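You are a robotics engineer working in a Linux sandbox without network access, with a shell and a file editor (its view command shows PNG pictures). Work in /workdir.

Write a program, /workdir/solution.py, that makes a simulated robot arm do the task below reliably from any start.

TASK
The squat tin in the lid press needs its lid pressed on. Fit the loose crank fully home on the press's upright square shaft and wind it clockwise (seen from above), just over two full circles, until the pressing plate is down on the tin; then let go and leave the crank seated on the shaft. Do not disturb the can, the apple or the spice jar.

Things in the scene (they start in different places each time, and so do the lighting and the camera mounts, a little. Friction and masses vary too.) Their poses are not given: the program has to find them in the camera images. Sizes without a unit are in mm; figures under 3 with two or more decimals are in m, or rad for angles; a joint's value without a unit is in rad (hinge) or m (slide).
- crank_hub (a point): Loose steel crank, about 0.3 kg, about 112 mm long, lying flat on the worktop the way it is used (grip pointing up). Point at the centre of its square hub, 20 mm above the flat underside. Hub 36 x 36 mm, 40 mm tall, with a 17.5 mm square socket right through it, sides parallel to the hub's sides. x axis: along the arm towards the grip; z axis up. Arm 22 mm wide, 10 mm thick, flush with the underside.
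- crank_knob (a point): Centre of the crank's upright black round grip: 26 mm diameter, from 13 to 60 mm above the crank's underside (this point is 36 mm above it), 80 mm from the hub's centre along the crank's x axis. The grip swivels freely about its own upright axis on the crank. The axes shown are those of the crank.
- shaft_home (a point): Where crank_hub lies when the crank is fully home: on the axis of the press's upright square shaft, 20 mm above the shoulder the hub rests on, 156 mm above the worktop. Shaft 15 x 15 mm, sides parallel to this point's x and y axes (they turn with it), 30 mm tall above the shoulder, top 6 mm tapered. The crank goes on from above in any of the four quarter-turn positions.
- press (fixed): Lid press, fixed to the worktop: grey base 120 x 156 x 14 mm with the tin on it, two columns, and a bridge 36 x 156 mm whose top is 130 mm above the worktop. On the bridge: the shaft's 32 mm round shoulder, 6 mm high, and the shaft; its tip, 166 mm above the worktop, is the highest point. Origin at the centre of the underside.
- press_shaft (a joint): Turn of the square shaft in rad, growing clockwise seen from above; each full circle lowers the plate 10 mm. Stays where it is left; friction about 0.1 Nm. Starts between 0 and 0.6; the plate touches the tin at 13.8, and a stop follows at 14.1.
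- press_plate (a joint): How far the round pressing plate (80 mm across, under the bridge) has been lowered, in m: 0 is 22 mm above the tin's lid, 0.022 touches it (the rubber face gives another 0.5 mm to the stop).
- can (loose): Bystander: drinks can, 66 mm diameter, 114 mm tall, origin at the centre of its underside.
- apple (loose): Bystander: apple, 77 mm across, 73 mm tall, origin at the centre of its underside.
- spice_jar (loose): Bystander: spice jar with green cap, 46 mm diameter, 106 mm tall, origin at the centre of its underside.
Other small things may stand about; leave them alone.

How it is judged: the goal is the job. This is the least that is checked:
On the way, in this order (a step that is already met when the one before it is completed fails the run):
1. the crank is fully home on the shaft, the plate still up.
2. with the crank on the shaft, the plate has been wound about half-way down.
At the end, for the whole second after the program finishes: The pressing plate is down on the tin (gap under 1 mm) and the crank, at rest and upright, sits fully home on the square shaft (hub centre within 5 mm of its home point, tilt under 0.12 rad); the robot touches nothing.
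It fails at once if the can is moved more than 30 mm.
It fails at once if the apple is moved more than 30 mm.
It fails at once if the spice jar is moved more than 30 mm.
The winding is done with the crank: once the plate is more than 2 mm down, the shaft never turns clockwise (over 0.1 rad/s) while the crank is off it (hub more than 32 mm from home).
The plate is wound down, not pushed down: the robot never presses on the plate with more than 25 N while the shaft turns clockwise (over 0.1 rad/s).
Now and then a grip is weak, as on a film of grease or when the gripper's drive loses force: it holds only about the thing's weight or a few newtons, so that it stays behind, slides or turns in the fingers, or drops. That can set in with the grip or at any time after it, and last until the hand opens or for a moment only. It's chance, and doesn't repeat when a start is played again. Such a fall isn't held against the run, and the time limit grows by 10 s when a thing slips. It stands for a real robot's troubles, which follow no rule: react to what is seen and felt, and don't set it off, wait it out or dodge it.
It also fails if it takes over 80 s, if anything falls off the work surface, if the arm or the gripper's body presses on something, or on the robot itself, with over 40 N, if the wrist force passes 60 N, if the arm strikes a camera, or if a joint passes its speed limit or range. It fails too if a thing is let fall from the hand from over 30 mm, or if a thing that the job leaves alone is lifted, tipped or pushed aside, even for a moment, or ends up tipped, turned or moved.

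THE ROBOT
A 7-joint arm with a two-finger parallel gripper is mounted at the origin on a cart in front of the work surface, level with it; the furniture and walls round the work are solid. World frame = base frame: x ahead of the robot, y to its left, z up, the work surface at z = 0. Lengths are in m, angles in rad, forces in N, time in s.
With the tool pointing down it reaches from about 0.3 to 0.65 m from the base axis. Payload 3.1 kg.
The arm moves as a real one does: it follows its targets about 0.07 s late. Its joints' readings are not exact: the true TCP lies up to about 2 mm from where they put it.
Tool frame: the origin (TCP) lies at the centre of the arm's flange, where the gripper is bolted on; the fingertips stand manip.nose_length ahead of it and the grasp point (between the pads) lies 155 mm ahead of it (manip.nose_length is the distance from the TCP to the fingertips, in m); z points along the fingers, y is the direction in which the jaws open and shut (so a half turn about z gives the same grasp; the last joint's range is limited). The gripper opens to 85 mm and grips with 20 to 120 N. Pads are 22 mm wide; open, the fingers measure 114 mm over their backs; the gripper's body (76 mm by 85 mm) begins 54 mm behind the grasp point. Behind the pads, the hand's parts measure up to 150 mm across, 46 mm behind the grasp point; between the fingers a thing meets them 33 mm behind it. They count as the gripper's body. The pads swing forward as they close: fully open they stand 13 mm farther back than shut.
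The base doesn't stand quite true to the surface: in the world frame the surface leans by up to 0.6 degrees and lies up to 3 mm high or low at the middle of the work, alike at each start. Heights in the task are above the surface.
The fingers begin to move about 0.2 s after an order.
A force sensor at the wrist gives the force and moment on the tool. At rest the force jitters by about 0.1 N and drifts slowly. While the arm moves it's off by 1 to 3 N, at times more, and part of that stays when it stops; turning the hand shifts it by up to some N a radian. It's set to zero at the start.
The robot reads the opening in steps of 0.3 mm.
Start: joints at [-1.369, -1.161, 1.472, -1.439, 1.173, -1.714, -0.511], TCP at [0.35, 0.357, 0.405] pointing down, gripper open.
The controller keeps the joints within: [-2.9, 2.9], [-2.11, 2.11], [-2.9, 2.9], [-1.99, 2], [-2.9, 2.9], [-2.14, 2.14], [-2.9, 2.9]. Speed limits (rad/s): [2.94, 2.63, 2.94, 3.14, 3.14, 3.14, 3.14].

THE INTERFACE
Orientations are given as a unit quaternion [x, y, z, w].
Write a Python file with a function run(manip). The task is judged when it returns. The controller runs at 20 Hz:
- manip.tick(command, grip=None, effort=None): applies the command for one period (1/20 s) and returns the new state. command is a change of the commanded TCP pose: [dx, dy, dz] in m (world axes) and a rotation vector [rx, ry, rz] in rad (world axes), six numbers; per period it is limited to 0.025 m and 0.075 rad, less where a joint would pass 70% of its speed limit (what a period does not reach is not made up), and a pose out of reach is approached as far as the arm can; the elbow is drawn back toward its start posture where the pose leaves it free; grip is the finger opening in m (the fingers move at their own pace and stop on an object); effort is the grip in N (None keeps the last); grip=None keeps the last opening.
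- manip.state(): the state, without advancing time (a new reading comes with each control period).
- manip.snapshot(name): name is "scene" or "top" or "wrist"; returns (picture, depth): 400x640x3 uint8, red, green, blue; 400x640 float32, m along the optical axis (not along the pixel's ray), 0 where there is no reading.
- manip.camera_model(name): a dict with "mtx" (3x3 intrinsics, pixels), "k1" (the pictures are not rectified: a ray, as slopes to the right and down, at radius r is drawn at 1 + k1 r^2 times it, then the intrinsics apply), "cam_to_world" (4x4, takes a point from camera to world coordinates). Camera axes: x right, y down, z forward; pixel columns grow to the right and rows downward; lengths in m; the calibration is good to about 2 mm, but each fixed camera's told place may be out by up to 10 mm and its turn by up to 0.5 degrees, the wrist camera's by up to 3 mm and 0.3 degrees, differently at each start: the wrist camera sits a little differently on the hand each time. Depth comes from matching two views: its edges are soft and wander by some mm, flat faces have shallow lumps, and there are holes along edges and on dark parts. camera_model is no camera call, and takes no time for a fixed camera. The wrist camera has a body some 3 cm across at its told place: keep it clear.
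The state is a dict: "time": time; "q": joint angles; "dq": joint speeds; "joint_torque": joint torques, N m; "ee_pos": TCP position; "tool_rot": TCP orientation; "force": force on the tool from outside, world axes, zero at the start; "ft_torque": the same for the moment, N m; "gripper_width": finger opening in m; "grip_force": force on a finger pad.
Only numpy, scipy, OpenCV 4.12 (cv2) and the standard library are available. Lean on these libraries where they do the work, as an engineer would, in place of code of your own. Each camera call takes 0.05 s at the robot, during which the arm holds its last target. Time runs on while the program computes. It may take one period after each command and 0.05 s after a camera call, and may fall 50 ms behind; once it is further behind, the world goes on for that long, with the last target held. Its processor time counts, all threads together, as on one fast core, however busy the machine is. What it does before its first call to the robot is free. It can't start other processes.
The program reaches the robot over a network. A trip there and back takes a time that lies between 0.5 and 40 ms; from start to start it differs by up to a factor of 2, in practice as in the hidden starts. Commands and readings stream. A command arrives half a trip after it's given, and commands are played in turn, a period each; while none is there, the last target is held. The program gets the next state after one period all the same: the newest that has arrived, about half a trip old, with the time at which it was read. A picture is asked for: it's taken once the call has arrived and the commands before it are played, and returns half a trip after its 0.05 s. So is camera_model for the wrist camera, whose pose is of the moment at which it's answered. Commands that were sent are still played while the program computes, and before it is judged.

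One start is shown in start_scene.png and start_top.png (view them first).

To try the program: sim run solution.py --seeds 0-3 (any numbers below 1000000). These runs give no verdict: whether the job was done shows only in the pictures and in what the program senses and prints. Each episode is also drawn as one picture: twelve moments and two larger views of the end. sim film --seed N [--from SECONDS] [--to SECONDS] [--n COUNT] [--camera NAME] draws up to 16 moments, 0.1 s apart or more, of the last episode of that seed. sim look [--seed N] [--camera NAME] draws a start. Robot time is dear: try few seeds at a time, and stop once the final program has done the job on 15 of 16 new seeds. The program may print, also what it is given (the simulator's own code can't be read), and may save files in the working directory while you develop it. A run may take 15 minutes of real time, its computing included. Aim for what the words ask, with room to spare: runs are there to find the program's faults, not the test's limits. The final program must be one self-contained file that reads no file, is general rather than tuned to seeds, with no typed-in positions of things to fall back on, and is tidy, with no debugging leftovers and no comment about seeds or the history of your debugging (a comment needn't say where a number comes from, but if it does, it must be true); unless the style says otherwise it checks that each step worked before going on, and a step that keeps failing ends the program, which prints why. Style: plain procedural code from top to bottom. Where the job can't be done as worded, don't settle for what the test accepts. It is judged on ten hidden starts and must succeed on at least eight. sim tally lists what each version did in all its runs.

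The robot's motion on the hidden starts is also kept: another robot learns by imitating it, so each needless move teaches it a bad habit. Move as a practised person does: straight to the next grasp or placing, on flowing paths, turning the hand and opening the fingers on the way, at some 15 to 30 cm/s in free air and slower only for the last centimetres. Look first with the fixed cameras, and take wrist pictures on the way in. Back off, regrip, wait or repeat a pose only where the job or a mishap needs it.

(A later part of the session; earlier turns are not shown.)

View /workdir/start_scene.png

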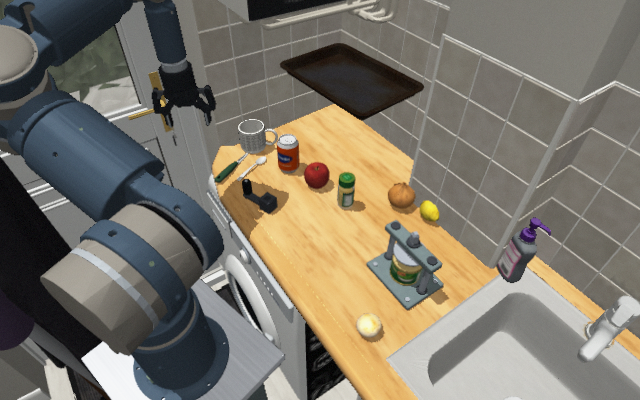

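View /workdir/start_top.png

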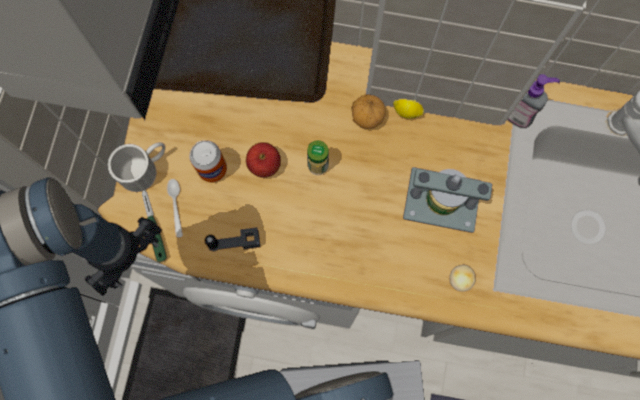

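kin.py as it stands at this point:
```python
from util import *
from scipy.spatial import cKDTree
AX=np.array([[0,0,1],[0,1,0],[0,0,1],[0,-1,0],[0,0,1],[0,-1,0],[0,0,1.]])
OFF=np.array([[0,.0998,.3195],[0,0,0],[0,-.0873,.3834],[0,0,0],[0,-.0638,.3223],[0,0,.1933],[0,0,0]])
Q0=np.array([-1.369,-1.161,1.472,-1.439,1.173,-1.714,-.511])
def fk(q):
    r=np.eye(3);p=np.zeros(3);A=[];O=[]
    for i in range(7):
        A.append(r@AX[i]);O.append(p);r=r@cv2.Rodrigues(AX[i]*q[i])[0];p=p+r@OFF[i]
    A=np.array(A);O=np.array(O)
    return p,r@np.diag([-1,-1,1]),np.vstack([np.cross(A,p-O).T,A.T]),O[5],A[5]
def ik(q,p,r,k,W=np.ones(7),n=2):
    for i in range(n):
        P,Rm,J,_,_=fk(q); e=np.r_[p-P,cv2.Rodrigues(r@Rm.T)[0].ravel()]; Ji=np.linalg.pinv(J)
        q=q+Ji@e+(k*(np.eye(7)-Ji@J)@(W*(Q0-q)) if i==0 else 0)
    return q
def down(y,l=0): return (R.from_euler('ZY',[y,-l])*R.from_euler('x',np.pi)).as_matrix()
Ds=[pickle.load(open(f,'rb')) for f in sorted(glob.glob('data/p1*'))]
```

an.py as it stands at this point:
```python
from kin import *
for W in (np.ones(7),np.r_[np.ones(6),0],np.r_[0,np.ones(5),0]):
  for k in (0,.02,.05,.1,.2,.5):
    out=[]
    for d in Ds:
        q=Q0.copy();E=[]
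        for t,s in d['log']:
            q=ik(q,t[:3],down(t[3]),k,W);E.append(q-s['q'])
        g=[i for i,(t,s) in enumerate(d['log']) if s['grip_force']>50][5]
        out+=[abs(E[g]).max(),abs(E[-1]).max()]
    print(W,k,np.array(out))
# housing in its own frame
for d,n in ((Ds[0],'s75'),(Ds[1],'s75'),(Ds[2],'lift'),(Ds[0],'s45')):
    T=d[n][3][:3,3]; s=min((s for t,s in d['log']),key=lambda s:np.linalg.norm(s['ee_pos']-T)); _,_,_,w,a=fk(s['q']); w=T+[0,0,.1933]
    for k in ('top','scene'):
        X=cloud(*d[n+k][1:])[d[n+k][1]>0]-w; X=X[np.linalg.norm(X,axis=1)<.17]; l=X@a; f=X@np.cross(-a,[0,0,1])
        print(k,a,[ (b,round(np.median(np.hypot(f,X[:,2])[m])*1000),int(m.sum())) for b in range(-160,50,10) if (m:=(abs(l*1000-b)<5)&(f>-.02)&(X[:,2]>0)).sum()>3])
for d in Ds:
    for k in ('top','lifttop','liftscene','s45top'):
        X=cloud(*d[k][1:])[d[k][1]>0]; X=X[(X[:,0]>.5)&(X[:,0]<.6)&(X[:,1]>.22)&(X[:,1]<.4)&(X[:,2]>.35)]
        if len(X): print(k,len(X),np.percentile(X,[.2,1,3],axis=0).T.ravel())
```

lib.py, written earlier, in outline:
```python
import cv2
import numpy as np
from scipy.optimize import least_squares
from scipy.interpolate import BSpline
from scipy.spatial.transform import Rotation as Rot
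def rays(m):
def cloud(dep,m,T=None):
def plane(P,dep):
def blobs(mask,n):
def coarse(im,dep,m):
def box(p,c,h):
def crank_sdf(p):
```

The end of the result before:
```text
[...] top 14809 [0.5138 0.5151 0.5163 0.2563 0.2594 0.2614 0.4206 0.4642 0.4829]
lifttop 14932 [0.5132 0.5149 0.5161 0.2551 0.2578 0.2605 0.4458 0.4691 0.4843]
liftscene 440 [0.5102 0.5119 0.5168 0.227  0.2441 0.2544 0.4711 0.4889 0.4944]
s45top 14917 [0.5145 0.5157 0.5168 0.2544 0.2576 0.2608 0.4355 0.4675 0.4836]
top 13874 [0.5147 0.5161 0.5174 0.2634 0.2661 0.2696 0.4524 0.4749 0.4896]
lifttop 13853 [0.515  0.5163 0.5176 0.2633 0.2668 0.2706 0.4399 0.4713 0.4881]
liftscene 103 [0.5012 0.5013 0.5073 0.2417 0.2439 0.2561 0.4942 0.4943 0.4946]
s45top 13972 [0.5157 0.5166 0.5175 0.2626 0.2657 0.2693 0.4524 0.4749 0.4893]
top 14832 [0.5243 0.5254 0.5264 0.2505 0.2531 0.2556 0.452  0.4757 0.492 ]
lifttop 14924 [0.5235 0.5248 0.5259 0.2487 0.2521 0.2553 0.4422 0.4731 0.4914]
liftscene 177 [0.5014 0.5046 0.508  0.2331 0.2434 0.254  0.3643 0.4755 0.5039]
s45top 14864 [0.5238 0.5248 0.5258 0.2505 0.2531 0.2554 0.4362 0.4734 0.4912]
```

```bash
cd /workdir; cat > an.py <<'E'
from kin import *
for d in Ds:
    q=Q0.copy()
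    for i,(t,s) in enumerate(d['log']):
        q=ik(q,t[:3],down(t[3]),.04)
    print(q,s['q']-q)
d=Ds[1]
X=cloud(*d['top'][1:])[d['top'][1]>0]; X=X[(X[:,2]>.45)&(X[:,2]<.65)&(X[:,0]>.48)]; tree=cKDTree(X[:,:2])
for dd in Ds:
  for k in ('top','liftscene'):
    W=cloud(*dd[k][1:])[dd[k][1]>0]; W=W[(W[:,1]<-.13)&(W[:,1]>-.36)&(W[:,0]>.62)&(W[:,0]<.8)]
    print(k,[(z,np.percentile(W[m][:,:2]@[.97,-.243],[2,50]).round(3)) for z in (.2,.3,.4,.45,.5,.55,.6) if (m:=abs(W[:,2]-z)<.025).sum()>10])
def clr(q):
    _,_,_,w,a=fk(q); f=np.cross(a,[0,0,1]);f/=np.linalg.norm(f)
    pts=np.array([w-l*a+s*f for l in np.linspace(-.025,.145,8) for s in(-.047,.047)])
    return min(tree.query(pts[:,:2])[0].min(),(.72-pts[:,:2]@[.97,-.243]).min())
for c in ((.47,-.14),(.53,-.14),(.47,-.27),(.53,-.27)):
  print(c)
  for yaw,lean in ((-45,0),(0,10),(-30,10),(-60,10),(0,15),(-30,15),(-60,15),(0,20),(-30,20),(-60,20),(-30,25)):
    r=down(np.radians(yaw),np.radians(lean)); q=Ds[2]['log'][-1][1]['q'].copy();Qs=[];C=[]
    if lean==0:
        for i in range(60): q=ik(q,np.array([*c,.32]),r,.04)
        print(' centre',clr(q))
    for i,a in enumerate(np.linspace(0,-4*np.pi,100)):
        q=ik(q,np.array([c[0]+.08*np.cos(a),c[1]+.08*np.sin(a),.178])-.155*r[:,2],r,.04,n=3)
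        if i>=50: Qs.append(q);C.append(clr(q))
    print('  ',yaw,lean,'clr %.3f'%min(C),np.min(Qs,0).round(2)[[0,3,5]])
print('boiler')
for y in (.05,.08,.11,.14,.17,.2,.25,.3):
    o=[]
    for x in (.38,.40,.42,.44,.46,.48):
        q=Ds[2]['log'][80][1]['q'].copy()
        for i in range(20): q=ik(q,np.array([x,y,.25]),down(-1),.2)
        o.append('%4d/%.2f'%(clr(q)*1000,q[3]))
    print(y,*o)
E
python3 an.py
```

```text
[-2.6775 -1.2502  1.55   -1.3529  1.2613 -1.6583  0.8494] [-0.0191 -0.0386 -0.0506  0.0094  0.0488 -0.0425 -0.0166]
[-2.3451 -1.218   1.5129 -1.5706  1.2175 -1.6253  0.2687] [-0.0466 -0.0969 -0.1018  0.0253  0.0985 -0.1062 -0.0362]
[-2.5493 -1.2531  1.544  -1.3595  1.2647 -1.6613  0.7751] [-0.0192 -0.0287 -0.0347  0.0194  0.0379 -0.0321  0.0024]
top [(0.2, array([0.717, 0.721])), (0.3, array([0.718, 0.722])), (0.4, array([0.717, 0.722])), (0.45, array([0.719, 0.723])), (0.5, array([0.721, 0.726]))]
liftscene [(0.2, array([0.717, 0.722])), (0.3, array([0.718, 0.723])), (0.4, array([0.72 , 0.724])), (0.45, array([0.719, 0.723])), (0.5, array([0.723, 0.73 ])), (0.55, array([0.726, 0.73 ])), (0.6, array([0.723, 0.73 ]))]
top [(0.2, array([0.713, 0.717])), (0.3, array([0.715, 0.719])), (0.4, array([0.716, 0.72 ])), (0.45, array([0.716, 0.719]))]
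liftscene [(0.2, array([0.726, 0.73 ])), (0.3, array([0.728, 0.732])), (0.4, array([0.728, 0.732])), (0.45, array([0.729, 0.732])), (0.5, array([0.731, 0.738])), (0.55, array([0.735, 0.739])), (0.6, array([0.735, 0.738]))]
top [(0.2, array([0.726, 0.731])), (0.3, array([0.728, 0.732])), (0.4, array([0.728, 0.732])), (0.45, array([0.728, 0.732])), (0.5, array([0.73 , 0.735]))]
liftscene [(0.2, array([0.72 , 0.724])), (0.3, array([0.721, 0.725])), (0.4, array([0.721, 0.725])), (0.45, array([0.721, 0.725])), (0.5, array([0.722, 0.73 ])), (0.55, array([0.727, 0.731])), (0.6, array([0.727, 0.73 ]))]
(0.47, -0.14)
 centre 0.1051666528374271
   -45 0 clr 0.043 [-2.62 -1.89 -1.6 ]
   0 10 clr 0.090 [-2.53 -2.07 -1.37]
   -30 10 clr 0.090 [-2.49 -2.07 -1.42]
   -60 10 clr 0.078 [-2.48 -2.01 -1.52]
   0 15 clr 0.113 [-2.5  -2.16 -1.3 ]
   -30 15 clr 0.114 [-2.43 -2.15 -1.36]
   -60 15 clr 0.097 [-2.41 -2.07 -1.46]
   0 20 clr 0.137 [-2.49 -2.24 -1.26]
   -30 20 clr 0.138 [-2.38 -2.23 -1.3 ]
   -60 20 clr 0.108 [-2.35 -2.13 -1.41]
   -30 25 clr 0.162 [-2.33 -2.32 -1.25]
(0.53, -0.14)
 centre 0.06161705909448656
   -45 0 clr 0.007 [-2.72 -1.69 -1.62]
   0 10 clr 0.047 [-2.61 -1.9  -1.4 ]
   -30 10 clr 0.048 [-2.56 -1.89 -1.43]
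   -60 10 clr 0.038 [-2.56 -1.83 -1.52]
   0 15 clr 0.067 [-2.57 -1.99 -1.32]
   -30 15 clr 0.070 [-2.49 -1.98 -1.36]
   -60 15 clr 0.055 [-2.49 -1.89 -1.46]
   0 20 clr 0.089 [-2.54 -2.08 -1.26]
   -30 20 clr 0.092 [-2.43 -2.07 -1.29]
   -60 20 clr 0.072 [-2.42 -1.96 -1.41]
   -30 25 clr 0.114 [-2.38 -2.16 -1.22]
(0.47, -0.27)
 centre 0.06480515847603896
   -45 0 clr 0.006 [-2.96 -1.72 -1.6 ]
   0 10 clr 0.052 [-2.89 -1.9  -1.39]
   -30 10 clr 0.050 [-2.83 -1.92 -1.39]
   -60 10 clr 0.037 [-2.8  -1.89 -1.45]
   0 15 clr 0.072 [-2.88 -1.98 -1.33]
   -30 15 clr 0.073 [-2.77 -2.02 -1.3 ]
   -60 15 clr 0.054 [-2.73 -1.97 -1.38]
   0 20 clr 0.095 [-2.87 -2.06 -1.29]
   -30 20 clr 0.097 [-2.72 -2.11 -1.23]
   -60 20 clr 0.071 [-2.66 -2.05 -1.31]
   -30 25 clr 0.122 [-2.69 -2.2  -1.18]
(0.53, -0.27)
 centre 0.021225306308051306
   -45 0 clr -0.024 [-3.07 -1.52 -1.65]
   0 10 clr 0.009 [-2.95 -1.73 -1.43]
   -30 10 clr 0.009 [-2.89 -1.75 -1.42]
   -60 10 clr -0.002 [-2.87 -1.7  -1.47]
   0 15 clr 0.029 [-2.92 -1.82 -1.36]
   -30 15 clr 0.029 [-2.82 -1.85 -1.33]
   -60 15 clr 0.013 [-2.79 -1.79 -1.4 ]
   0 20 clr 0.050 [-2.9  -1.91 -1.31]
   -30 20 clr 0.050 [-2.76 -1.95 -1.24]
   -60 20 clr 0.028 [-2.71 -1.88 -1.32]
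   -30 25 clr 0.072 [-2.71 -2.05 -1.17]
boiler
0.05  118/-2.07  109/-2.01  100/-1.94   93/-1.87   88/-1.80   82/-1.73
0.08   99/-2.06   86/-1.99   75/-1.93   66/-1.86   59/-1.79   54/-1.72
0.11   84/-2.03   75/-1.97   62/-1.90   48/-1.84   36/-1.77   27/-1.69
0.14   49/-2.00   40/-1.94   32/-1.87   25/-1.81   19/-1.74   10/-1.66
0.17   28/-1.96   11/-1.90    0/-1.83    0/-1.77    4/-1.70    2/-1.63
0.2   44/-1.91   28/-1.85   12/-1.79    0/-1.73    0/-1.66    0/-1.59
0.25   75/-1.83   56/-1.77   38/-1.70   19/-1.64    1/-1.57    0/-1.50
0.3   86/-1.72   66/-1.66   46/-1.60   27/-1.53    8/-1.46    0/-1.39
```

```bash
cd /workdir; cat > an.py <<'E'
from kin import *
import lib
rows=[]
for d in Ds:
  for n in ('s75','s45'):
    im,dep,m,T=d[n]; P=cloud(dep,m); c=lib.coarse(*d['top'])['press']
    k=(dep>0)&(np.linalg.norm(P[...,:2]-c[:2],axis=2)<.03)&(P[...,2]>.158)&(P[...,2]<.172)&(np.mgrid[:400,:640][0]<205)
    v,u=np.array(np.nonzero(k)).mean(1).astype(int); print(n,P[k].mean(0),np.percentile(P[k][:,2],80),lib.plane(P,dep))
    sl=np.s_[max(v-40,0):max(v-40,0)+80,u-40:u+40]
    Q=(P-T[:3,3])@T[:3,:3]; q=Q[(dep>0)&(abs(Q[...,1])<.03)&(Q[...,2]<.19)]
    p,r,e=lib.fit_crank(q,np.array([0,0,.161]),R.from_euler('y',np.pi)); print('   hub',p,(r*R.from_euler('y',np.pi)).as_rotvec(),e)
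    s2=np.s_[200:400,260:460]; H=Q.copy();H[...,2]=Q[...,2]
    rows.append(np.vstack([cv2.resize(a,(320,320),interpolation=cv2.INTER_CUBIC) for a in (im[sl][...,::-1],hm(P,dep,.125,.17)[sl],cv2.convertScaleAbs(im[s2][...,::-1],alpha=2),hm(H,dep,.125,.19)[s2])]))
cv2.imwrite('m.png',np.hstack(rows))
for d in Ds:
    X=np.vstack([cloud(*d[k][1:])[cv2.erode(np.uint8(d[k][1]>0),np.ones((3,3)))>0] for k in ('s45top','s45scene','prescene')]); X=X[(X[:,1]>.2)&(X[:,1]<.4)&(X[:,2]>.36)]
    print([(x,np.percentile(X[m,2],[.5,3]).round(3)) for x in np.arange(.52,.72,.03).round(2) if (m:=abs(X[:,0]-x)<.015).sum()>5])
E
python3 an.py
```

View /workdir/m.png

```text
s75 [ 0.4904 -0.2675  0.1629] 0.16449454146865342 [ 0.0025  0.0055 -0.001 ]
   hub [ 0.0004 -0.0007  0.1604] [-0.003  -0.0069 -0.0024] 0.00032708480484422865
s45 [ 0.49   -0.2684  0.1626] 0.16431650589049562 [ 0.002   0.0049 -0.0011]
   hub [ 0.0003 -0.0007  0.1604] [ 0.0074 -0.0069 -0.003 ] 0.00032566737801550255
s75 [ 0.5066 -0.1525  0.1627] 0.16434408189127883 [-0.0012  0.0098  0.0006]
   hub [ 0.0025 -0.0001  0.1548] [-0.0162  0.1212 -0.0109] 0.0007372502065941863
s45 [ 0.5071 -0.1535  0.1625] 0.16423572764416935 [-0.002   0.0091  0.0008]
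   hub [ 0.0022 -0.0007  0.1534] [-0.0019  0.1421 -0.0038] 0.0006458223979252456
s75 [ 0.5111 -0.1972  0.1606] 0.16158480438578815 [ 0.0002  0.0112 -0.0024]
   hub [0.0006 0.0008 0.1627] [ 0.0027  0.1017 -0.0058] 0.0003561921567220329
s45 [ 0.5112 -0.198   0.1605] 0.16149919568122265 [-0.0006  0.01   -0.0023]
   hub [0.0006 0.0012 0.1627] [-0.0065  0.102   0.0002] 0.00032966347805770194
[(np.float64(0.52), array([0.47 , 0.482])), (np.float64(0.55), array([0.464, 0.475])), (np.float64(0.58), array([0.436, 0.468])), (np.float64(0.61), array([0.426, 0.436])), (np.float64(0.64), array([0.422, 0.43 ])), (np.float64(0.67), array([0.407, 0.431])), (np.float64(0.7), array([0.408, 0.433]))]
[(np.float64(0.52), array([0.478, 0.492])), (np.float64(0.55), array([0.471, 0.481])), (np.float64(0.58), array([0.44 , 0.477])), (np.float64(0.61), array([0.434, 0.467])), (np.float64(0.64), array([0.431, 0.435])), (np.float64(0.67), array([0.423, 0.434])), (np.float64(0.7), array([0.404, 0.435]))]
[(np.float64(0.52), array([0.478, 0.486])), (np.float64(0.55), array([0.473, 0.485])), (np.float64(0.58), array([0.428, 0.484])), (np.float64(0.61), array([0.475, 0.482])), (np.float64(0.64), array([0.473, 0.485])), (np.float64(0.67), array([0.44 , 0.473])), (np.float64(0.7), array([0.417, 0.439]))]
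```

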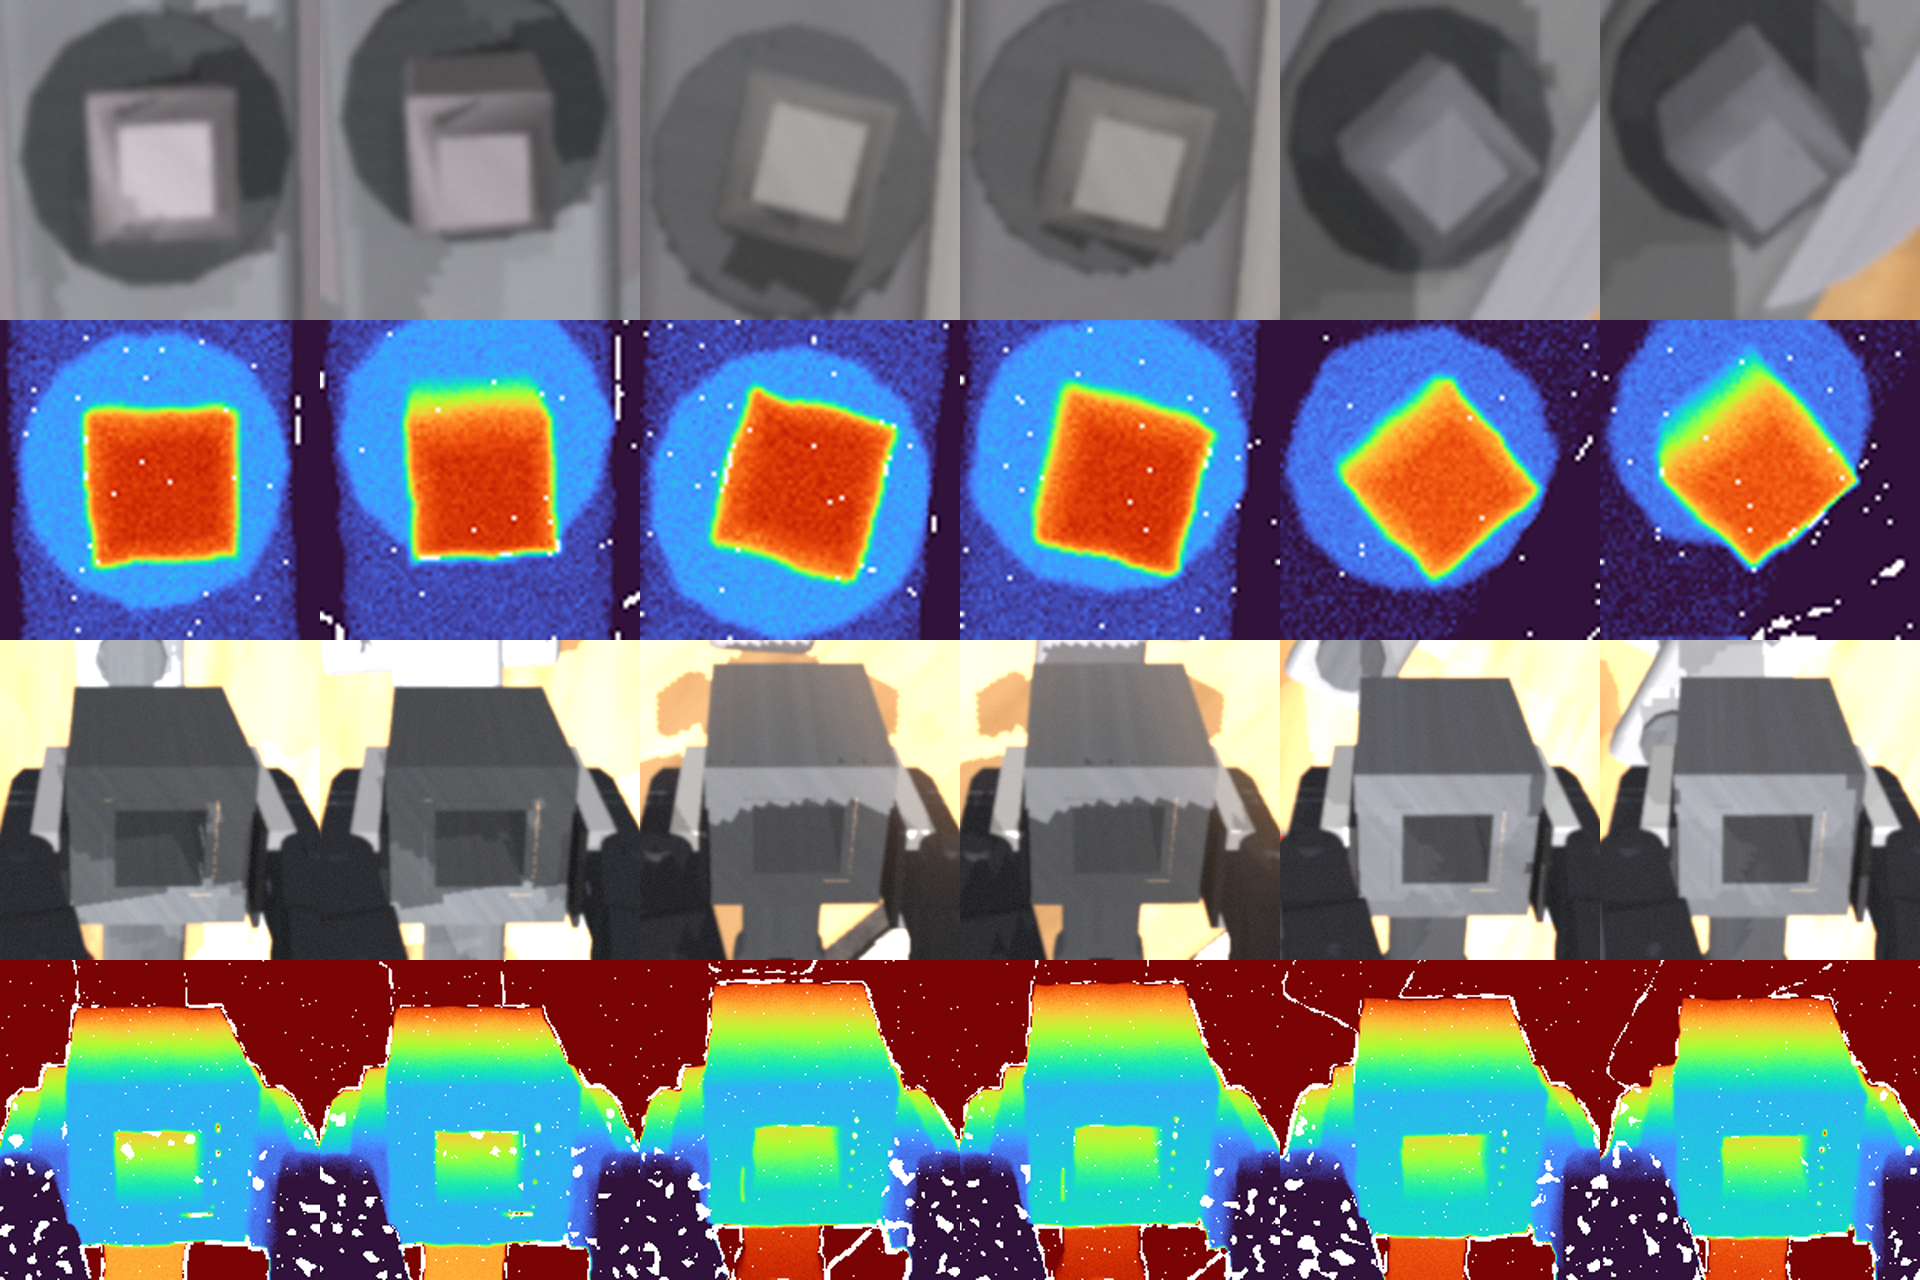

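```bash
cd /workdir; cat > an.py <<'E'
from kin import *
import lib,time
for d in Ds:
  for n in ('grasp','lift','s75','s45'):
    im,dep,m,T=d[n]; P=cloud(dep,m)
    Q=(P-T[:3,3])@T[:3,:3]; q=Q[(dep>0)&(abs(Q[...,1])<.015)&(Q[...,2]<.2)&(Q[...,0]<.03)]
    t=time.process_time();p,r,e=lib.fit_crank(q,np.array([0,0,.161]),R.from_euler('y',np.pi)); print(n,'hub',p,(r*R.from_euler('y',np.pi)).as_rotvec(),e,time.process_time()-t)
for d in Ds[1:]:
  for t,s in d['log']:
    if s['grip_force']>0: r=R.from_quat(s['tool_rot']).inv(); print('%.2f'%s['time'],s['ee_pos'].round(3),r.apply(s['force']).round(1),r.apply(s['ft_torque']).round(2),round(s['gripper_width']*1000,1),round(s['grip_force'],1))
E
python3 an.py
```

```text
grasp hub [ 0.0004 -0.0003  0.1603] [-0.     -0.0035  0.0028] 0.00032605480165170606 0.02854693000000008
lift hub [ 0.0003 -0.0002  0.1604] [ 0.0004 -0.0049  0.0116] 0.000274280002350075 0.023142379999999907
s75 hub [ 0.0004 -0.0005  0.1605] [ 0.0014 -0.0055 -0.0023] 0.0002921306025558748 0.023571669999999934
s45 hub [ 0.0003 -0.      0.1605] [ 0.001  -0.0063 -0.0024] 0.0002829472145862155 0.019898289999999985
grasp hub [ 0.0019 -0.0006  0.1604] [ 0.0055 -0.0075 -0.0013] 0.0003126034013359283 0.026111420000000107
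lift hub [ 0.0019 -0.0007  0.1604] [ 0.0056 -0.007  -0.0112] 0.0003127134817220434 0.022140320000000102
s75 hub [ 0.0037 -0.0002  0.1627] [ 0.0013  0.1483 -0.0071] 0.0002932045995655908 0.03321397000000004
s45 hub [ 0.0037 -0.0003  0.1627] [-0.0004  0.1479  0.0005] 0.00029260726819122646 0.029956230000000028
grasp hub [-0.      0.0012  0.161 ] [-0.0004 -0.0113  0.0076] 0.00032343305874538326 0.026364840000000056
lift hub [-0.0001  0.0013  0.161 ] [-0.0038 -0.0125  0.0054] 0.0002931258127852592 0.026922230000000047
s75 hub [0.0006 0.0011 0.1628] [ 0.0008  0.1014 -0.0052] 0.00027878192246991564 0.031821230000000034
s45 hub [0.0006 0.001  0.1627] [ 0.0026  0.1009 -0.0024] 0.0002856925074706737 0.03288251000000009
4.20 [0.445 0.159 0.179] [ 0.1 10.8 -4.6] [-1.29  0.19  0.03] 36.9 2.3
4.25 [0.445 0.159 0.179] [-11.4   3.8 -26. ] [-0.47 -1.97 -0.2 ] 35.1 76.8
4.30 [0.445 0.159 0.179] [-13.2   4.7 -21.6] [-0.65 -2.27 -0.17] 35.1 77.4
4.35 [0.445 0.159 0.179] [-13.2   4.7 -21.2] [-0.67 -2.23 -0.17] 35.1 77.4
4.40 [0.445 0.159 0.179] [-12.8   4.6 -21.1] [-0.66 -2.24 -0.17] 35.1 77.4
4.45 [0.445 0.159 0.179] [-12.9   4.7 -21.1] [-0.66 -2.23 -0.17] 35.1 77.4
4.50 [0.445 0.159 0.179] [-13.    4.4 -21.3] [-0.67 -2.23 -0.18] 35.1 77.4
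4.55 [0.445 0.159 0.179] [-13.    4.6 -21. ] [-0.67 -2.23 -0.18] 35.1 77.4
4.60 [0.445 0.159 0.179] [-12.8   4.4 -20.9] [-0.67 -2.23 -0.18] 35.1 77.4
4.65 [0.445 0.159 0.179] [-12.8   4.7 -21.1] [-0.67 -2.24 -0.18] 35.1 77.4
4.70 [0.445 0.159 0.179] [-13.    4.8 -21. ] [-0.66 -2.23 -0.18] 35.1 77.4
4.75 [0.445 0.159 0.179] [-13.1   4.4 -21.1] [-0.67 -2.23 -0.18] 35.1 77.4
4.80 [0.445 0.159 0.179] [-13.    4.3 -21.1] [-0.66 -2.24 -0.18] 35.1 77.4
5.09 [0.445 0.159 0.179] [-12.9   4.7 -21.1] [-0.66 -2.24 -0.18] 35.1 77.4
5.14 [0.445 0.159 0.179] [-12.8   4.6 -21.1] [-0.66 -2.23 -0.17] 35.1 77.4
5.19 [0.445 0.159 0.179] [-12.9   4.7 -21.2] [-0.66 -2.24 -0.18] 35.1 77.4
5.24 [0.445 0.159 0.18 ] [-1.3  0.6  4.7] [-0.02  0.05  0.01] 35.1 79.9
5.29 [0.445 0.158 0.182] [-1.   0.8  4.5] [0.01 0.02 0.02] 35.1 79.9
5.34 [0.445 0.157 0.186] [0.4 0.6 4.3] [0.04 0.16 0.01] 35.1 79.9
5.39 [0.445 0.156 0.191] [-0.4  1.5  4.3] [-0.05  0.09  0.01] 35.1 79.9
5.44 [0.445 0.156 0.197] [-0.3  0.5  3.3] [-0.03  0.08  0.01] 35.1 79.9
5.49 [0.445 0.157 0.203] [-0.3  0.1  2.9] [0.01 0.08 0.01] 35.1 79.9
5.54 [0.446 0.158 0.207] [-0.3 -0.3  2.1] [0.01 0.06 0.01] 35.1 79.9
5.59 [0.446 0.158 0.21 ] [-0.7 -0.1  2.6] [0.01 0.05 0.01] 35.1 79.9
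5.64 [0.446 0.158 0.212] [-0.7  0.5  3.1] [-0.04  0.05  0.02] 35.1 79.9
5.69 [0.446 0.158 0.212] [-1.5 -0.6  3.4] [ 0.12 -0.03  0.02] 35.1 79.9
5.74 [0.444 0.154 0.212] [-2.5 -1.6  3.6] [ 0.2  -0.06  0.01] 35.1 79.9
5.79 [0.441 0.147 0.213] [-1.9 -1.2  4.3] [ 0.15 -0.03  0.02] 35.1 79.9
5.84 [0.436 0.137 0.214] [-1.1 -0.8  3.7] [0.08 0.01 0.02] 35.1 79.9
5.89 [0.43  0.125 0.216] [-1.1  0.3  4.3] [0.03 0.05 0.01] 35.1 79.9
5.94 [0.424 0.112 0.219] [-0.9  0.8  3.8] [-0.01  0.06  0.01] 35.1 79.9
5.99 [0.418 0.099 0.222] [0.7 1.8 3.3] [-0.01  0.19  0.01] 35.1 79.9
6.04 [0.412 0.087 0.225] [1.8 0.7 4.6] [0.01 0.29 0.  ] 35.1 79.9
6.09 [0.405 0.08  0.229] [1.2 4.2 3.6] [-0.44  0.32 -0.02] 35.1 79.9
6.14 [0.402 0.076 0.235] [-4.3  0.7  2.6] [-0.07 -0.29  0.01] 35.1 79.9
6.19 [0.402 0.07  0.238] [-4.1 -1.6  1.1] [ 0.17 -0.22  0.03] 35.1 80.0
6.24 [0.403 0.062 0.239] [ 1.5 -0.   1.2] [0.03 0.41 0.01] 35.1 79.9
6.29 [0.403 0.057 0.236] [3.7 2.  3.8] [-0.2   0.51 -0.  ] 35.1 79.9
6.34 [0.402 0.057 0.236] [-0.3  0.3  5.3] [0.07 0.13 0.01] 35.1 80.0
6.39 [0.401 0.058 0.239] [-1.4  0.7  5.5] [-0.03  0.03  0.  ] 35.1 79.9
6.44 [0.4   0.058 0.247] [-1.3  0.2  5.5] [-0.03  0.    0.  ] 35.1 79.9
6.49 [0.4   0.058 0.258] [-0.8  0.5  5.4] [0.03 0.01 0.01] 35.1 79.9
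6.54 [0.401 0.057 0.272] [-1.5  0.1  3.8] [0.04 0.05 0.  ] 35.1 79.9
6.59 [0.401 0.055 0.287] [-0.8  0.6  3.6] [0.03 0.08 0.01] 35.1 79.9
6.64 [0.401 0.053 0.302] [-0.2  1.   3. ] [0.02 0.09 0.01] 35.1 79.9
6.69 [0.401 0.051 0.316] [0.  1.7 1.8] [0.   0.09 0.01] 35.1 79.9
6.74 [0.401 0.049 0.33 ] [0.4 1.  1.8] [0.   0.1  0.01] 35.1 79.9
6.79 [0.402 0.047 0.342] [-0.6  0.9  3.2] [-0.01  0.09  0.01] 35.1 79.9
6.84 [0.402 0.045 0.352] [-0.9  0.4  3.2] [0.   0.1  0.01] 35.1 79.9
6.89 [0.402 0.044 0.359] [0.2 0.7 2.2] [-0.    0.09  0.01] 35.1 79.9
6.94 [0.402 0.043 0.364] [-0.7  0.5  1.7] [-0.01  0.1   0.01] 35.1 79.9
6.99 [0.402 0.043 0.366] [-0.   0.2  2.2] [0.01 0.13 0.01] 35.1 79.9
7.04 [0.402 0.042 0.366] [-0.4  0.4  3.5] [-0.02  0.11  0.01] 35.1 79.9
7.09 [0.402 0.042 0.366] [-0.4  0.4  3.2] [-0.    0.09  0.  ] 35.1 79.9
7.38 [0.401 0.042 0.367] [-0.3  0.6  3.2] [0.   0.11 0.01] 35.1 79.9
7.43 [0.402 0.042 0.367] [-0.7  0.3  3. ] [0.   0.05 0.01] 35.1 79.9
7.48 [0.402 0.041 0.367] [-1.6  0.2  2.8] [ 0.03 -0.03  0.01] 35.1 79.9
7.53 [0.403 0.039 0.366] [-2.2  0.7  3.2] [ 0.   -0.1   0.02] 35.1 79.9
7.58 [0.407 0.034 0.365] [-2.2  0.8  3. ] [ 0.01 -0.08  0.  ] 35.1 79.9
7.63 [0.411 0.026 0.363] [-2.   0.9  3.5] [ 0.02 -0.04  0.01] 35.1 79.9
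7.68 [0.417 0.017 0.362] [-0.4  1.1  3.1] [ 0.02 -0.02  0.  ] 35.1 79.9
7.73 [0.423 0.005 0.362] [-0.9  1.1  2.4] [0.02 0.01 0.  ] 35.1 79.9
7.78 [ 0.43  -0.007  0.362] [-0.   1.2  2.6] [0.02 0.05 0.  ] 35.1 79.9
7.83 [ 0.437 -0.02   0.362] [-1.6  0.9  2.2] [0.02 0.07 0.02] 35.1 79.9
7.88 [ 0.443 -0.032  0.362] [-0.5  0.2  3.6] [0.03 0.11 0.01] 35.1 79.9
7.93 [ 0.449 -0.044  0.362] [0.6 0.8 2.6] [0.   0.15 0.01] 35.1 79.9
7.98 [ 0.455 -0.055  0.362] [0.2 0.8 2.5] [0.01 0.18 0.01] 35.1 79.9
8.03 [ 0.459 -0.063  0.362] [-0.2  0.7  3.4] [0.01 0.19 0.01] 35.1 79.9
8.08 [ 0.462 -0.07   0.362] [0.5 0.7 3. ] [0.01 0.21 0.01] 35.1 79.9
8.13 [ 0.465 -0.075  0.362] [0.5 0.6 2.7] [-0.01  0.14  0.04] 35.1 80.0
8.18 [ 0.465 -0.076  0.363] [0.4 0.3 2.9] [-0.    0.11  0.01] 35.1 76.8
8.23 [ 0.465 -0.077  0.363] [-0.7  0.1  4.4] [0.05 0.07 0.01] 34.7 84.9
8.28 [ 0.465 -0.078  0.364] [-1.2  0.4  3. ] [0.03 0.04 0.01] 34.7 84.9
8.57 [ 0.466 -0.077  0.365] [-0.5  0.5  3.3] [0.01 0.06 0.02] 34.7 84.9
8.62 [ 0.466 -0.077  0.365] [-0.7  0.3  3. ] [0.01 0.03 0.01] 34.7 84.9
8.68 [ 0.466 -0.077  0.365] [-0.5  0.8  3.2] [-0.02  0.08  0.01] 34.7 84.9
8.72 [ 0.466 -0.078  0.364] [-0.6  1.   3.3] [-0.05  0.06  0.01] 34.7 84.9
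8.78 [ 0.468 -0.079  0.363] [-1.4  0.5  3.5] [-0.   -0.03  0.01] 34.7 84.9
8.82 [ 0.47  -0.081  0.362] [-0.9  0.3  3.3] [ 0.03 -0.01  0.01] 34.7 84.9
8.88 [ 0.473 -0.085  0.361] [-0.7  0.3  3.1] [0.04 0.03 0.01] 34.7 84.9
8.93 [ 0.475 -0.09   0.36 ] [-1.   0.8  3.7] [0.02 0.08 0.01] 34.7 84.9
8.97 [ 0.477 -0.095  0.359] [-0.   1.   3.6] [0.   0.12 0.01] 34.7 84.9
9.03 [ 0.479 -0.099  0.359] [0.4 0.7 3.6] [-0.01  0.15  0.  ] 34.7 84.9
9.07 [ 0.48  -0.102  0.358] [0.3 0.6 3.6] [0.01 0.14 0.  ] 34.7 85.0
9.12 [ 0.48  -0.103  0.358] [-0.1  0.9  3.3] [-0.03  0.14  0.01] 34.7 85.0
9.18 [ 0.48  -0.103  0.358] [-0.7  0.   3.2] [0.03 0.05 0.01] 34.7 85.0
9.22 [ 0.48  -0.104  0.358] [-0.4  0.1  3.1] [0.   0.07 0.01] 34.7 85.0
5.04 [0.477 0.095 0.177] [-0.6 -3.3 -1.4] [ 0.54 -0.03  0.02] 36.9 1.3
5.09 [0.477 0.094 0.177] [ -3.3  -0.7 -48.7] [ 0.07 -0.47  0.47] 35.1 76.4
5.14 [0.477 0.095 0.177] [ -3.2  -1.2 -51.8] [ 0.12 -0.51  0.5 ] 35.1 76.2
5.19 [0.477 0.095 0.177] [ -3.4   2.5 -52. ] [-0.59 -0.53  0.49] 35.1 76.3
5.24 [0.477 0.095 0.177] [ -2.9   4.1 -50.2] [-0.96 -0.49  0.48] 35.1 76.3
5.29 [0.477 0.095 0.177] [  0.8   7.1 -27.3] [-1.57  0.24  0.34] 35.1 76.6
5.34 [0.477 0.094 0.177] [ 0.2  7.6 -7.6] [-1.59  0.13 -0.02] 35.1 78.5
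5.39 [0.477 0.094 0.177] [-1.   1.8  0.3] [-0.39 -0.09 -0.02] 35.1 79.3
5.44 [0.477 0.094 0.177] [-0.1  0.4  2.9] [-0.08  0.02 -0.03] 35.1 79.6
5.49 [0.478 0.094 0.177] [ 0.2 -0.1  2.8] [-0.    0.1  -0.01] 35.1 79.6
5.54 [0.478 0.094 0.177] [ 5.   0.8 -4.4] [-0.26  1.   -0.07] 35.1 80.2
5.59 [0.478 0.095 0.177] [ 3.   0.3 -1.3] [-0.1   0.74 -0.05] 35.1 80.2
5.64 [0.478 0.095 0.177] [ 0.6 -0.1  2.5] [-0.01  0.21 -0.01] 35.1 79.6
5.93 [0.477 0.095 0.178] [-0.3  0.   3.4] [ 0.    0.08 -0.01] 35.1 79.7
5.98 [0.477 0.095 0.178] [-0.3 -0.1  3.6] [0.02 0.06 0.  ] 35.1 79.7
6.03 [0.477 0.095 0.178] [-0.  -0.3  3.7] [ 0.    0.07 -0.01] 35.1 79.7
6.08 [0.477 0.094 0.179] [-0.3 -0.1  3.7] [ 0.    0.08 -0.01] 35.1 79.7
6.13 [0.476 0.093 0.181] [ 0.6 -0.8  4.6] [0.08 0.14 0.  ] 35.1 79.7
6.18 [0.476 0.093 0.185] [-0.2 -0.2  5. ] [-0.03  0.07 -0.01] 35.1 79.7
6.23 [0.475 0.093 0.191] [0.4 0.1 4. ] [-0.06  0.1  -0.  ] 35.1 79.7
6.28 [0.476 0.093 0.198] [ 0.7 -0.1  3.6] [ 0.   0.1 -0. ] 35.1 79.7
6.33 [0.476 0.094 0.204] [ 0.3 -0.9  3.2] [ 0.02  0.08 -0.  ] 35.1 79.7
6.38 [0.477 0.095 0.208] [ 0.2 -0.7  2.4] [0.02 0.05 0.  ] 35.1 79.7
6.43 [0.477 0.095 0.211] [-0.1 -0.5  2.4] [ 0.01  0.06 -0.  ] 35.1 79.7
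6.48 [0.477 0.095 0.212] [-0.3 -0.1  2.9] [0.   0.07 0.  ] 35.1 79.7
6.53 [0.476 0.095 0.212] [-1.1 -2.2  3.2] [ 0.2  -0.03  0.01] 35.1 79.7
6.58 [0.472 0.093 0.212] [-1.5 -2.2  3.1] [ 0.21 -0.04 -0.  ] 35.1 79.7
6.63 [0.464 0.089 0.214] [-1.3 -1.3  4. ] [0.15 0.01 0.01] 35.1 79.7
6.68 [0.453 0.084 0.216] [-0.9 -1.2  4. ] [0.07 0.06 0.  ] 35.1 79.7
6.73 [0.441 0.078 0.219] [-0.8 -0.4  3.4] [ 0.   0.1 -0. ] 35.1 79.7
6.78 [0.428 0.073 0.222] [ 0.5 -0.1  2.9] [-0.03  0.17  0.01] 35.1 79.7
6.83 [0.416 0.069 0.226] [2.9 0.8 4.3] [-0.09  0.46 -0.  ] 35.1 79.8
6.88 [0.405 0.07  0.231] [-1.4  4.9  4.3] [-0.53  0.01 -0.04] 35.1 79.7
6.93 [0.402 0.072 0.237] [-5.3  2.1  2.1] [-0.23 -0.42 -0.01] 35.1 79.8
6.98 [0.402 0.067 0.239] [-1.8 -0.8  1.8] [ 0.07 -0.12  0.  ] 35.1 79.8
7.03 [0.403 0.062 0.239] [ 3.3 -2.5  3.1] [0.09 0.55 0.01] 35.1 79.8
7.08 [0.403 0.06  0.238] [ 0.7 -0.3  7.1] [0.02 0.18 0.01] 35.1 79.8
7.13 [0.402 0.059 0.24 ] [-0.3  0.   5.7] [-0.04  0.06 -0.  ] 35.1 79.8
7.18 [0.401 0.059 0.247] [-0.1  0.1  5.9] [-0.08  0.04 -0.01] 35.1 79.8
7.23 [0.401 0.058 0.258] [0.1 0.2 5.4] [-0.02  0.03 -0.  ] 35.1 79.8
7.28 [0.401 0.056 0.272] [-0.4 -0.4  4.3] [0.02 0.04 0.  ] 35.1 79.8
7.33 [0.402 0.054 0.287] [-0.5 -1.   4.3] [ 0.03  0.06 -0.01] 35.1 79.8
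7.38 [0.402 0.052 0.302] [0.3 0.1 3.7] [ 0.02  0.07 -0.  ] 35.1 79.8
7.43 [0.402 0.05  0.317] [0.2 0.2 2.7] [ 0.01  0.09 -0.  ] 35.1 79.8
7.48 [0.403 0.048 0.33 ] [-0.3 -0.2  2.8] [ 0.01  0.1  -0.  ] 35.1 79.8
7.53 [0.403 0.047 0.342] [-0.5 -0.2  2.4] [ 0.    0.09 -0.02] 35.1 79.8
7.58 [0.403 0.045 0.352] [0.8 0.  2.4] [-0.    0.09 -0.  ] 35.1 79.8
7.63 [0.403 0.044 0.359] [0.3 0.6 2.1] [ 0.    0.08 -0.01] 35.1 79.8
7.68 [0.403 0.043 0.364] [-0.1  0.5  2. ] [ 0.01  0.09 -0.  ] 35.1 79.8
7.73 [0.403 0.042 0.366] [-0.1 -0.5  1.9] [0.05 0.11 0.  ] 35.1 79.8
7.78 [0.403 0.042 0.367] [-0.3 -0.2  3.5] [-0.01  0.09 -0.01] 35.1 79.8
7.83 [0.403 0.042 0.367] [-0.6 -0.1  3.2] [ 0.    0.07 -0.01] 35.1 79.8
8.13 [0.403 0.041 0.367] [ 0.  -0.4  3.3] [-0.    0.09 -0.  ] 35.1 79.8
8.18 [0.403 0.041 0.367] [-0.8 -0.3  3.3] [-0.03  0.02 -0.01] 35.1 79.8
8.23 [0.403 0.039 0.367] [-0.9  0.2  3.1] [ 0.    0.02 -0.01] 35.1 79.8
8.28 [0.405 0.037 0.366] [-1.   0.3  3.4] [-0.07 -0.01 -0.  ] 35.1 79.8
8.33 [0.407 0.033 0.365] [-1.  -2.6  3.9] [ 0.14 -0.05 -0.13] 35.1 79.8
8.38 [0.412 0.027 0.364] [-0.9  0.9  3. ] [-0.04 -0.05 -0.  ] 35.1 77.1
8.43 [0.417 0.02  0.363] [-0.9  0.4  3.1] [-0.05 -0.01  0.  ] 34.7 85.5
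8.48 [0.423 0.011 0.363] [-1.   0.3  4.2] [-0.03 -0.01 -0.  ] 34.7 85.5
8.53 [0.429 0.001 0.363] [-0.6 -0.3  4.2] [-0.02  0.01  0.  ] 34.7 85.5
8.58 [ 0.436 -0.01   0.363] [-0.2  0.2  3.6] [-0.02  0.01 -0.01] 34.7 85.5
8.63 [ 0.444 -0.022  0.363] [0.  0.  3.8] [-0.    0.04  0.01] 34.7 85.5
8.68 [ 0.452 -0.034  0.363] [-0.3  0.3  2.7] [ 0.01  0.04 -0.01] 34.7 85.5
8.73 [ 0.46  -0.047  0.363] [-0.7 -0.2  4.3] [ 0.02  0.05 -0.  ] 34.7 85.5
8.78 [ 0.468 -0.06   0.363] [-0.2 -0.3  3.8] [0.02 0.07 0.  ] 34.7 85.5
8.83 [ 0.476 -0.072  0.363] [0.6 0.2 4.1] [0.02 0.09 0.  ] 34.7 85.5
8.88 [ 0.484 -0.084  0.363] [ 0.8 -0.1  4.1] [0.03 0.1  0.  ] 34.7 85.5
8.93 [ 0.491 -0.095  0.363] [ 0.7 -0.6  3.7] [0.05 0.11 0.  ] 34.7 85.5
8.98 [ 0.498 -0.105  0.363] [ 0.3 -1.   4.2] [ 0.05  0.12 -0.  ] 34.7 85.5
9.03 [ 0.504 -0.115  0.363] [ 0.1 -1.4  3.8] [0.06 0.14 0.  ] 34.7 85.5
9.08 [ 0.509 -0.122  0.362] [ 0.5 -1.2  3.3] [ 0.06  0.15 -0.  ] 34.7 85.5
9.13 [ 0.513 -0.128  0.362] [ 0.6 -0.8  2.8] [ 0.06  0.15 -0.01] 34.7 85.5
9.18 [ 0.516 -0.133  0.362] [ 0.3 -0.5  3.4] [0.09 0.14 0.  ] 34.7 85.5
9.23 [ 0.517 -0.136  0.362] [0.7 0.  3.1] [ 0.06  0.19 -0.01] 34.7 85.5
9.28 [ 0.518 -0.137  0.363] [ 0.8 -0.4  3.6] [ 0.04  0.15 -0.01] 34.7 85.5
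9.33 [ 0.518 -0.137  0.363] [-0.3 -0.1  3.6] [-0.    0.06 -0.  ] 34.7 85.5
9.38 [ 0.518 -0.138  0.364] [-0.8 -0.   3.4] [ 0.03  0.02 -0.  ] 34.7 85.5
9.68 [ 0.519 -0.136  0.366] [-0.3  0.1  3.5] [ 0.    0.06 -0.01] 34.7 85.6
9.73 [ 0.519 -0.136  0.366] [-0.2  0.4  3. ] [-0.    0.06 -0.01] 34.7 85.6
9.78 [ 0.519 -0.136  0.365] [0.  0.2 3.2] [0.   0.07 0.  ] 34.7 85.6
9.83 [ 0.519 -0.136  0.365] [0.1 0.3 2.7] [-0.01  0.07 -0.01] 34.7 85.6
9.88 [ 0.519 -0.137  0.364] [-1.2 -0.6  2.8] [ 0.02 -0.03 -0.  ] 34.7 85.6
9.93 [ 0.519 -0.14   0.363] [-1.4  0.3  2.6] [-0.01 -0.02 -0.01] 34.7 85.6
9.98 [ 0.519 -0.145  0.362] [-1.1  0.3  2.9] [ 0.01  0.02 -0.01] 34.7 85.6
10.03 [ 0.519 -0.151  0.361] [0.4 0.9 2.7] [ 0.01  0.07 -0.01] 34.7 85.6
10.08 [ 0.519 -0.156  0.36 ] [-0.4  0.2  3.5] [ 0.01  0.11 -0.  ] 34.7 85.6
10.13 [ 0.519 -0.161  0.359] [-0.  -0.3  3.6] [ 0.01  0.15 -0.01] 34.7 85.6
10.18 [ 0.519 -0.164  0.358] [0.4 0.  3.5] [-0.    0.16 -0.01] 34.7 85.6
10.23 [ 0.519 -0.166  0.358] [0.4 0.3 3.5] [-0.01  0.14 -0.  ] 34.7 85.6
10.28 [ 0.518 -0.166  0.358] [-0.5  0.1  3.5] [ 0.01  0.05 -0.01] 34.7 85.6
10.33 [ 0.518 -0.166  0.358] [-0.1 -0.   3. ] [-0.01  0.09 -0.01] 34.7 85.6
```

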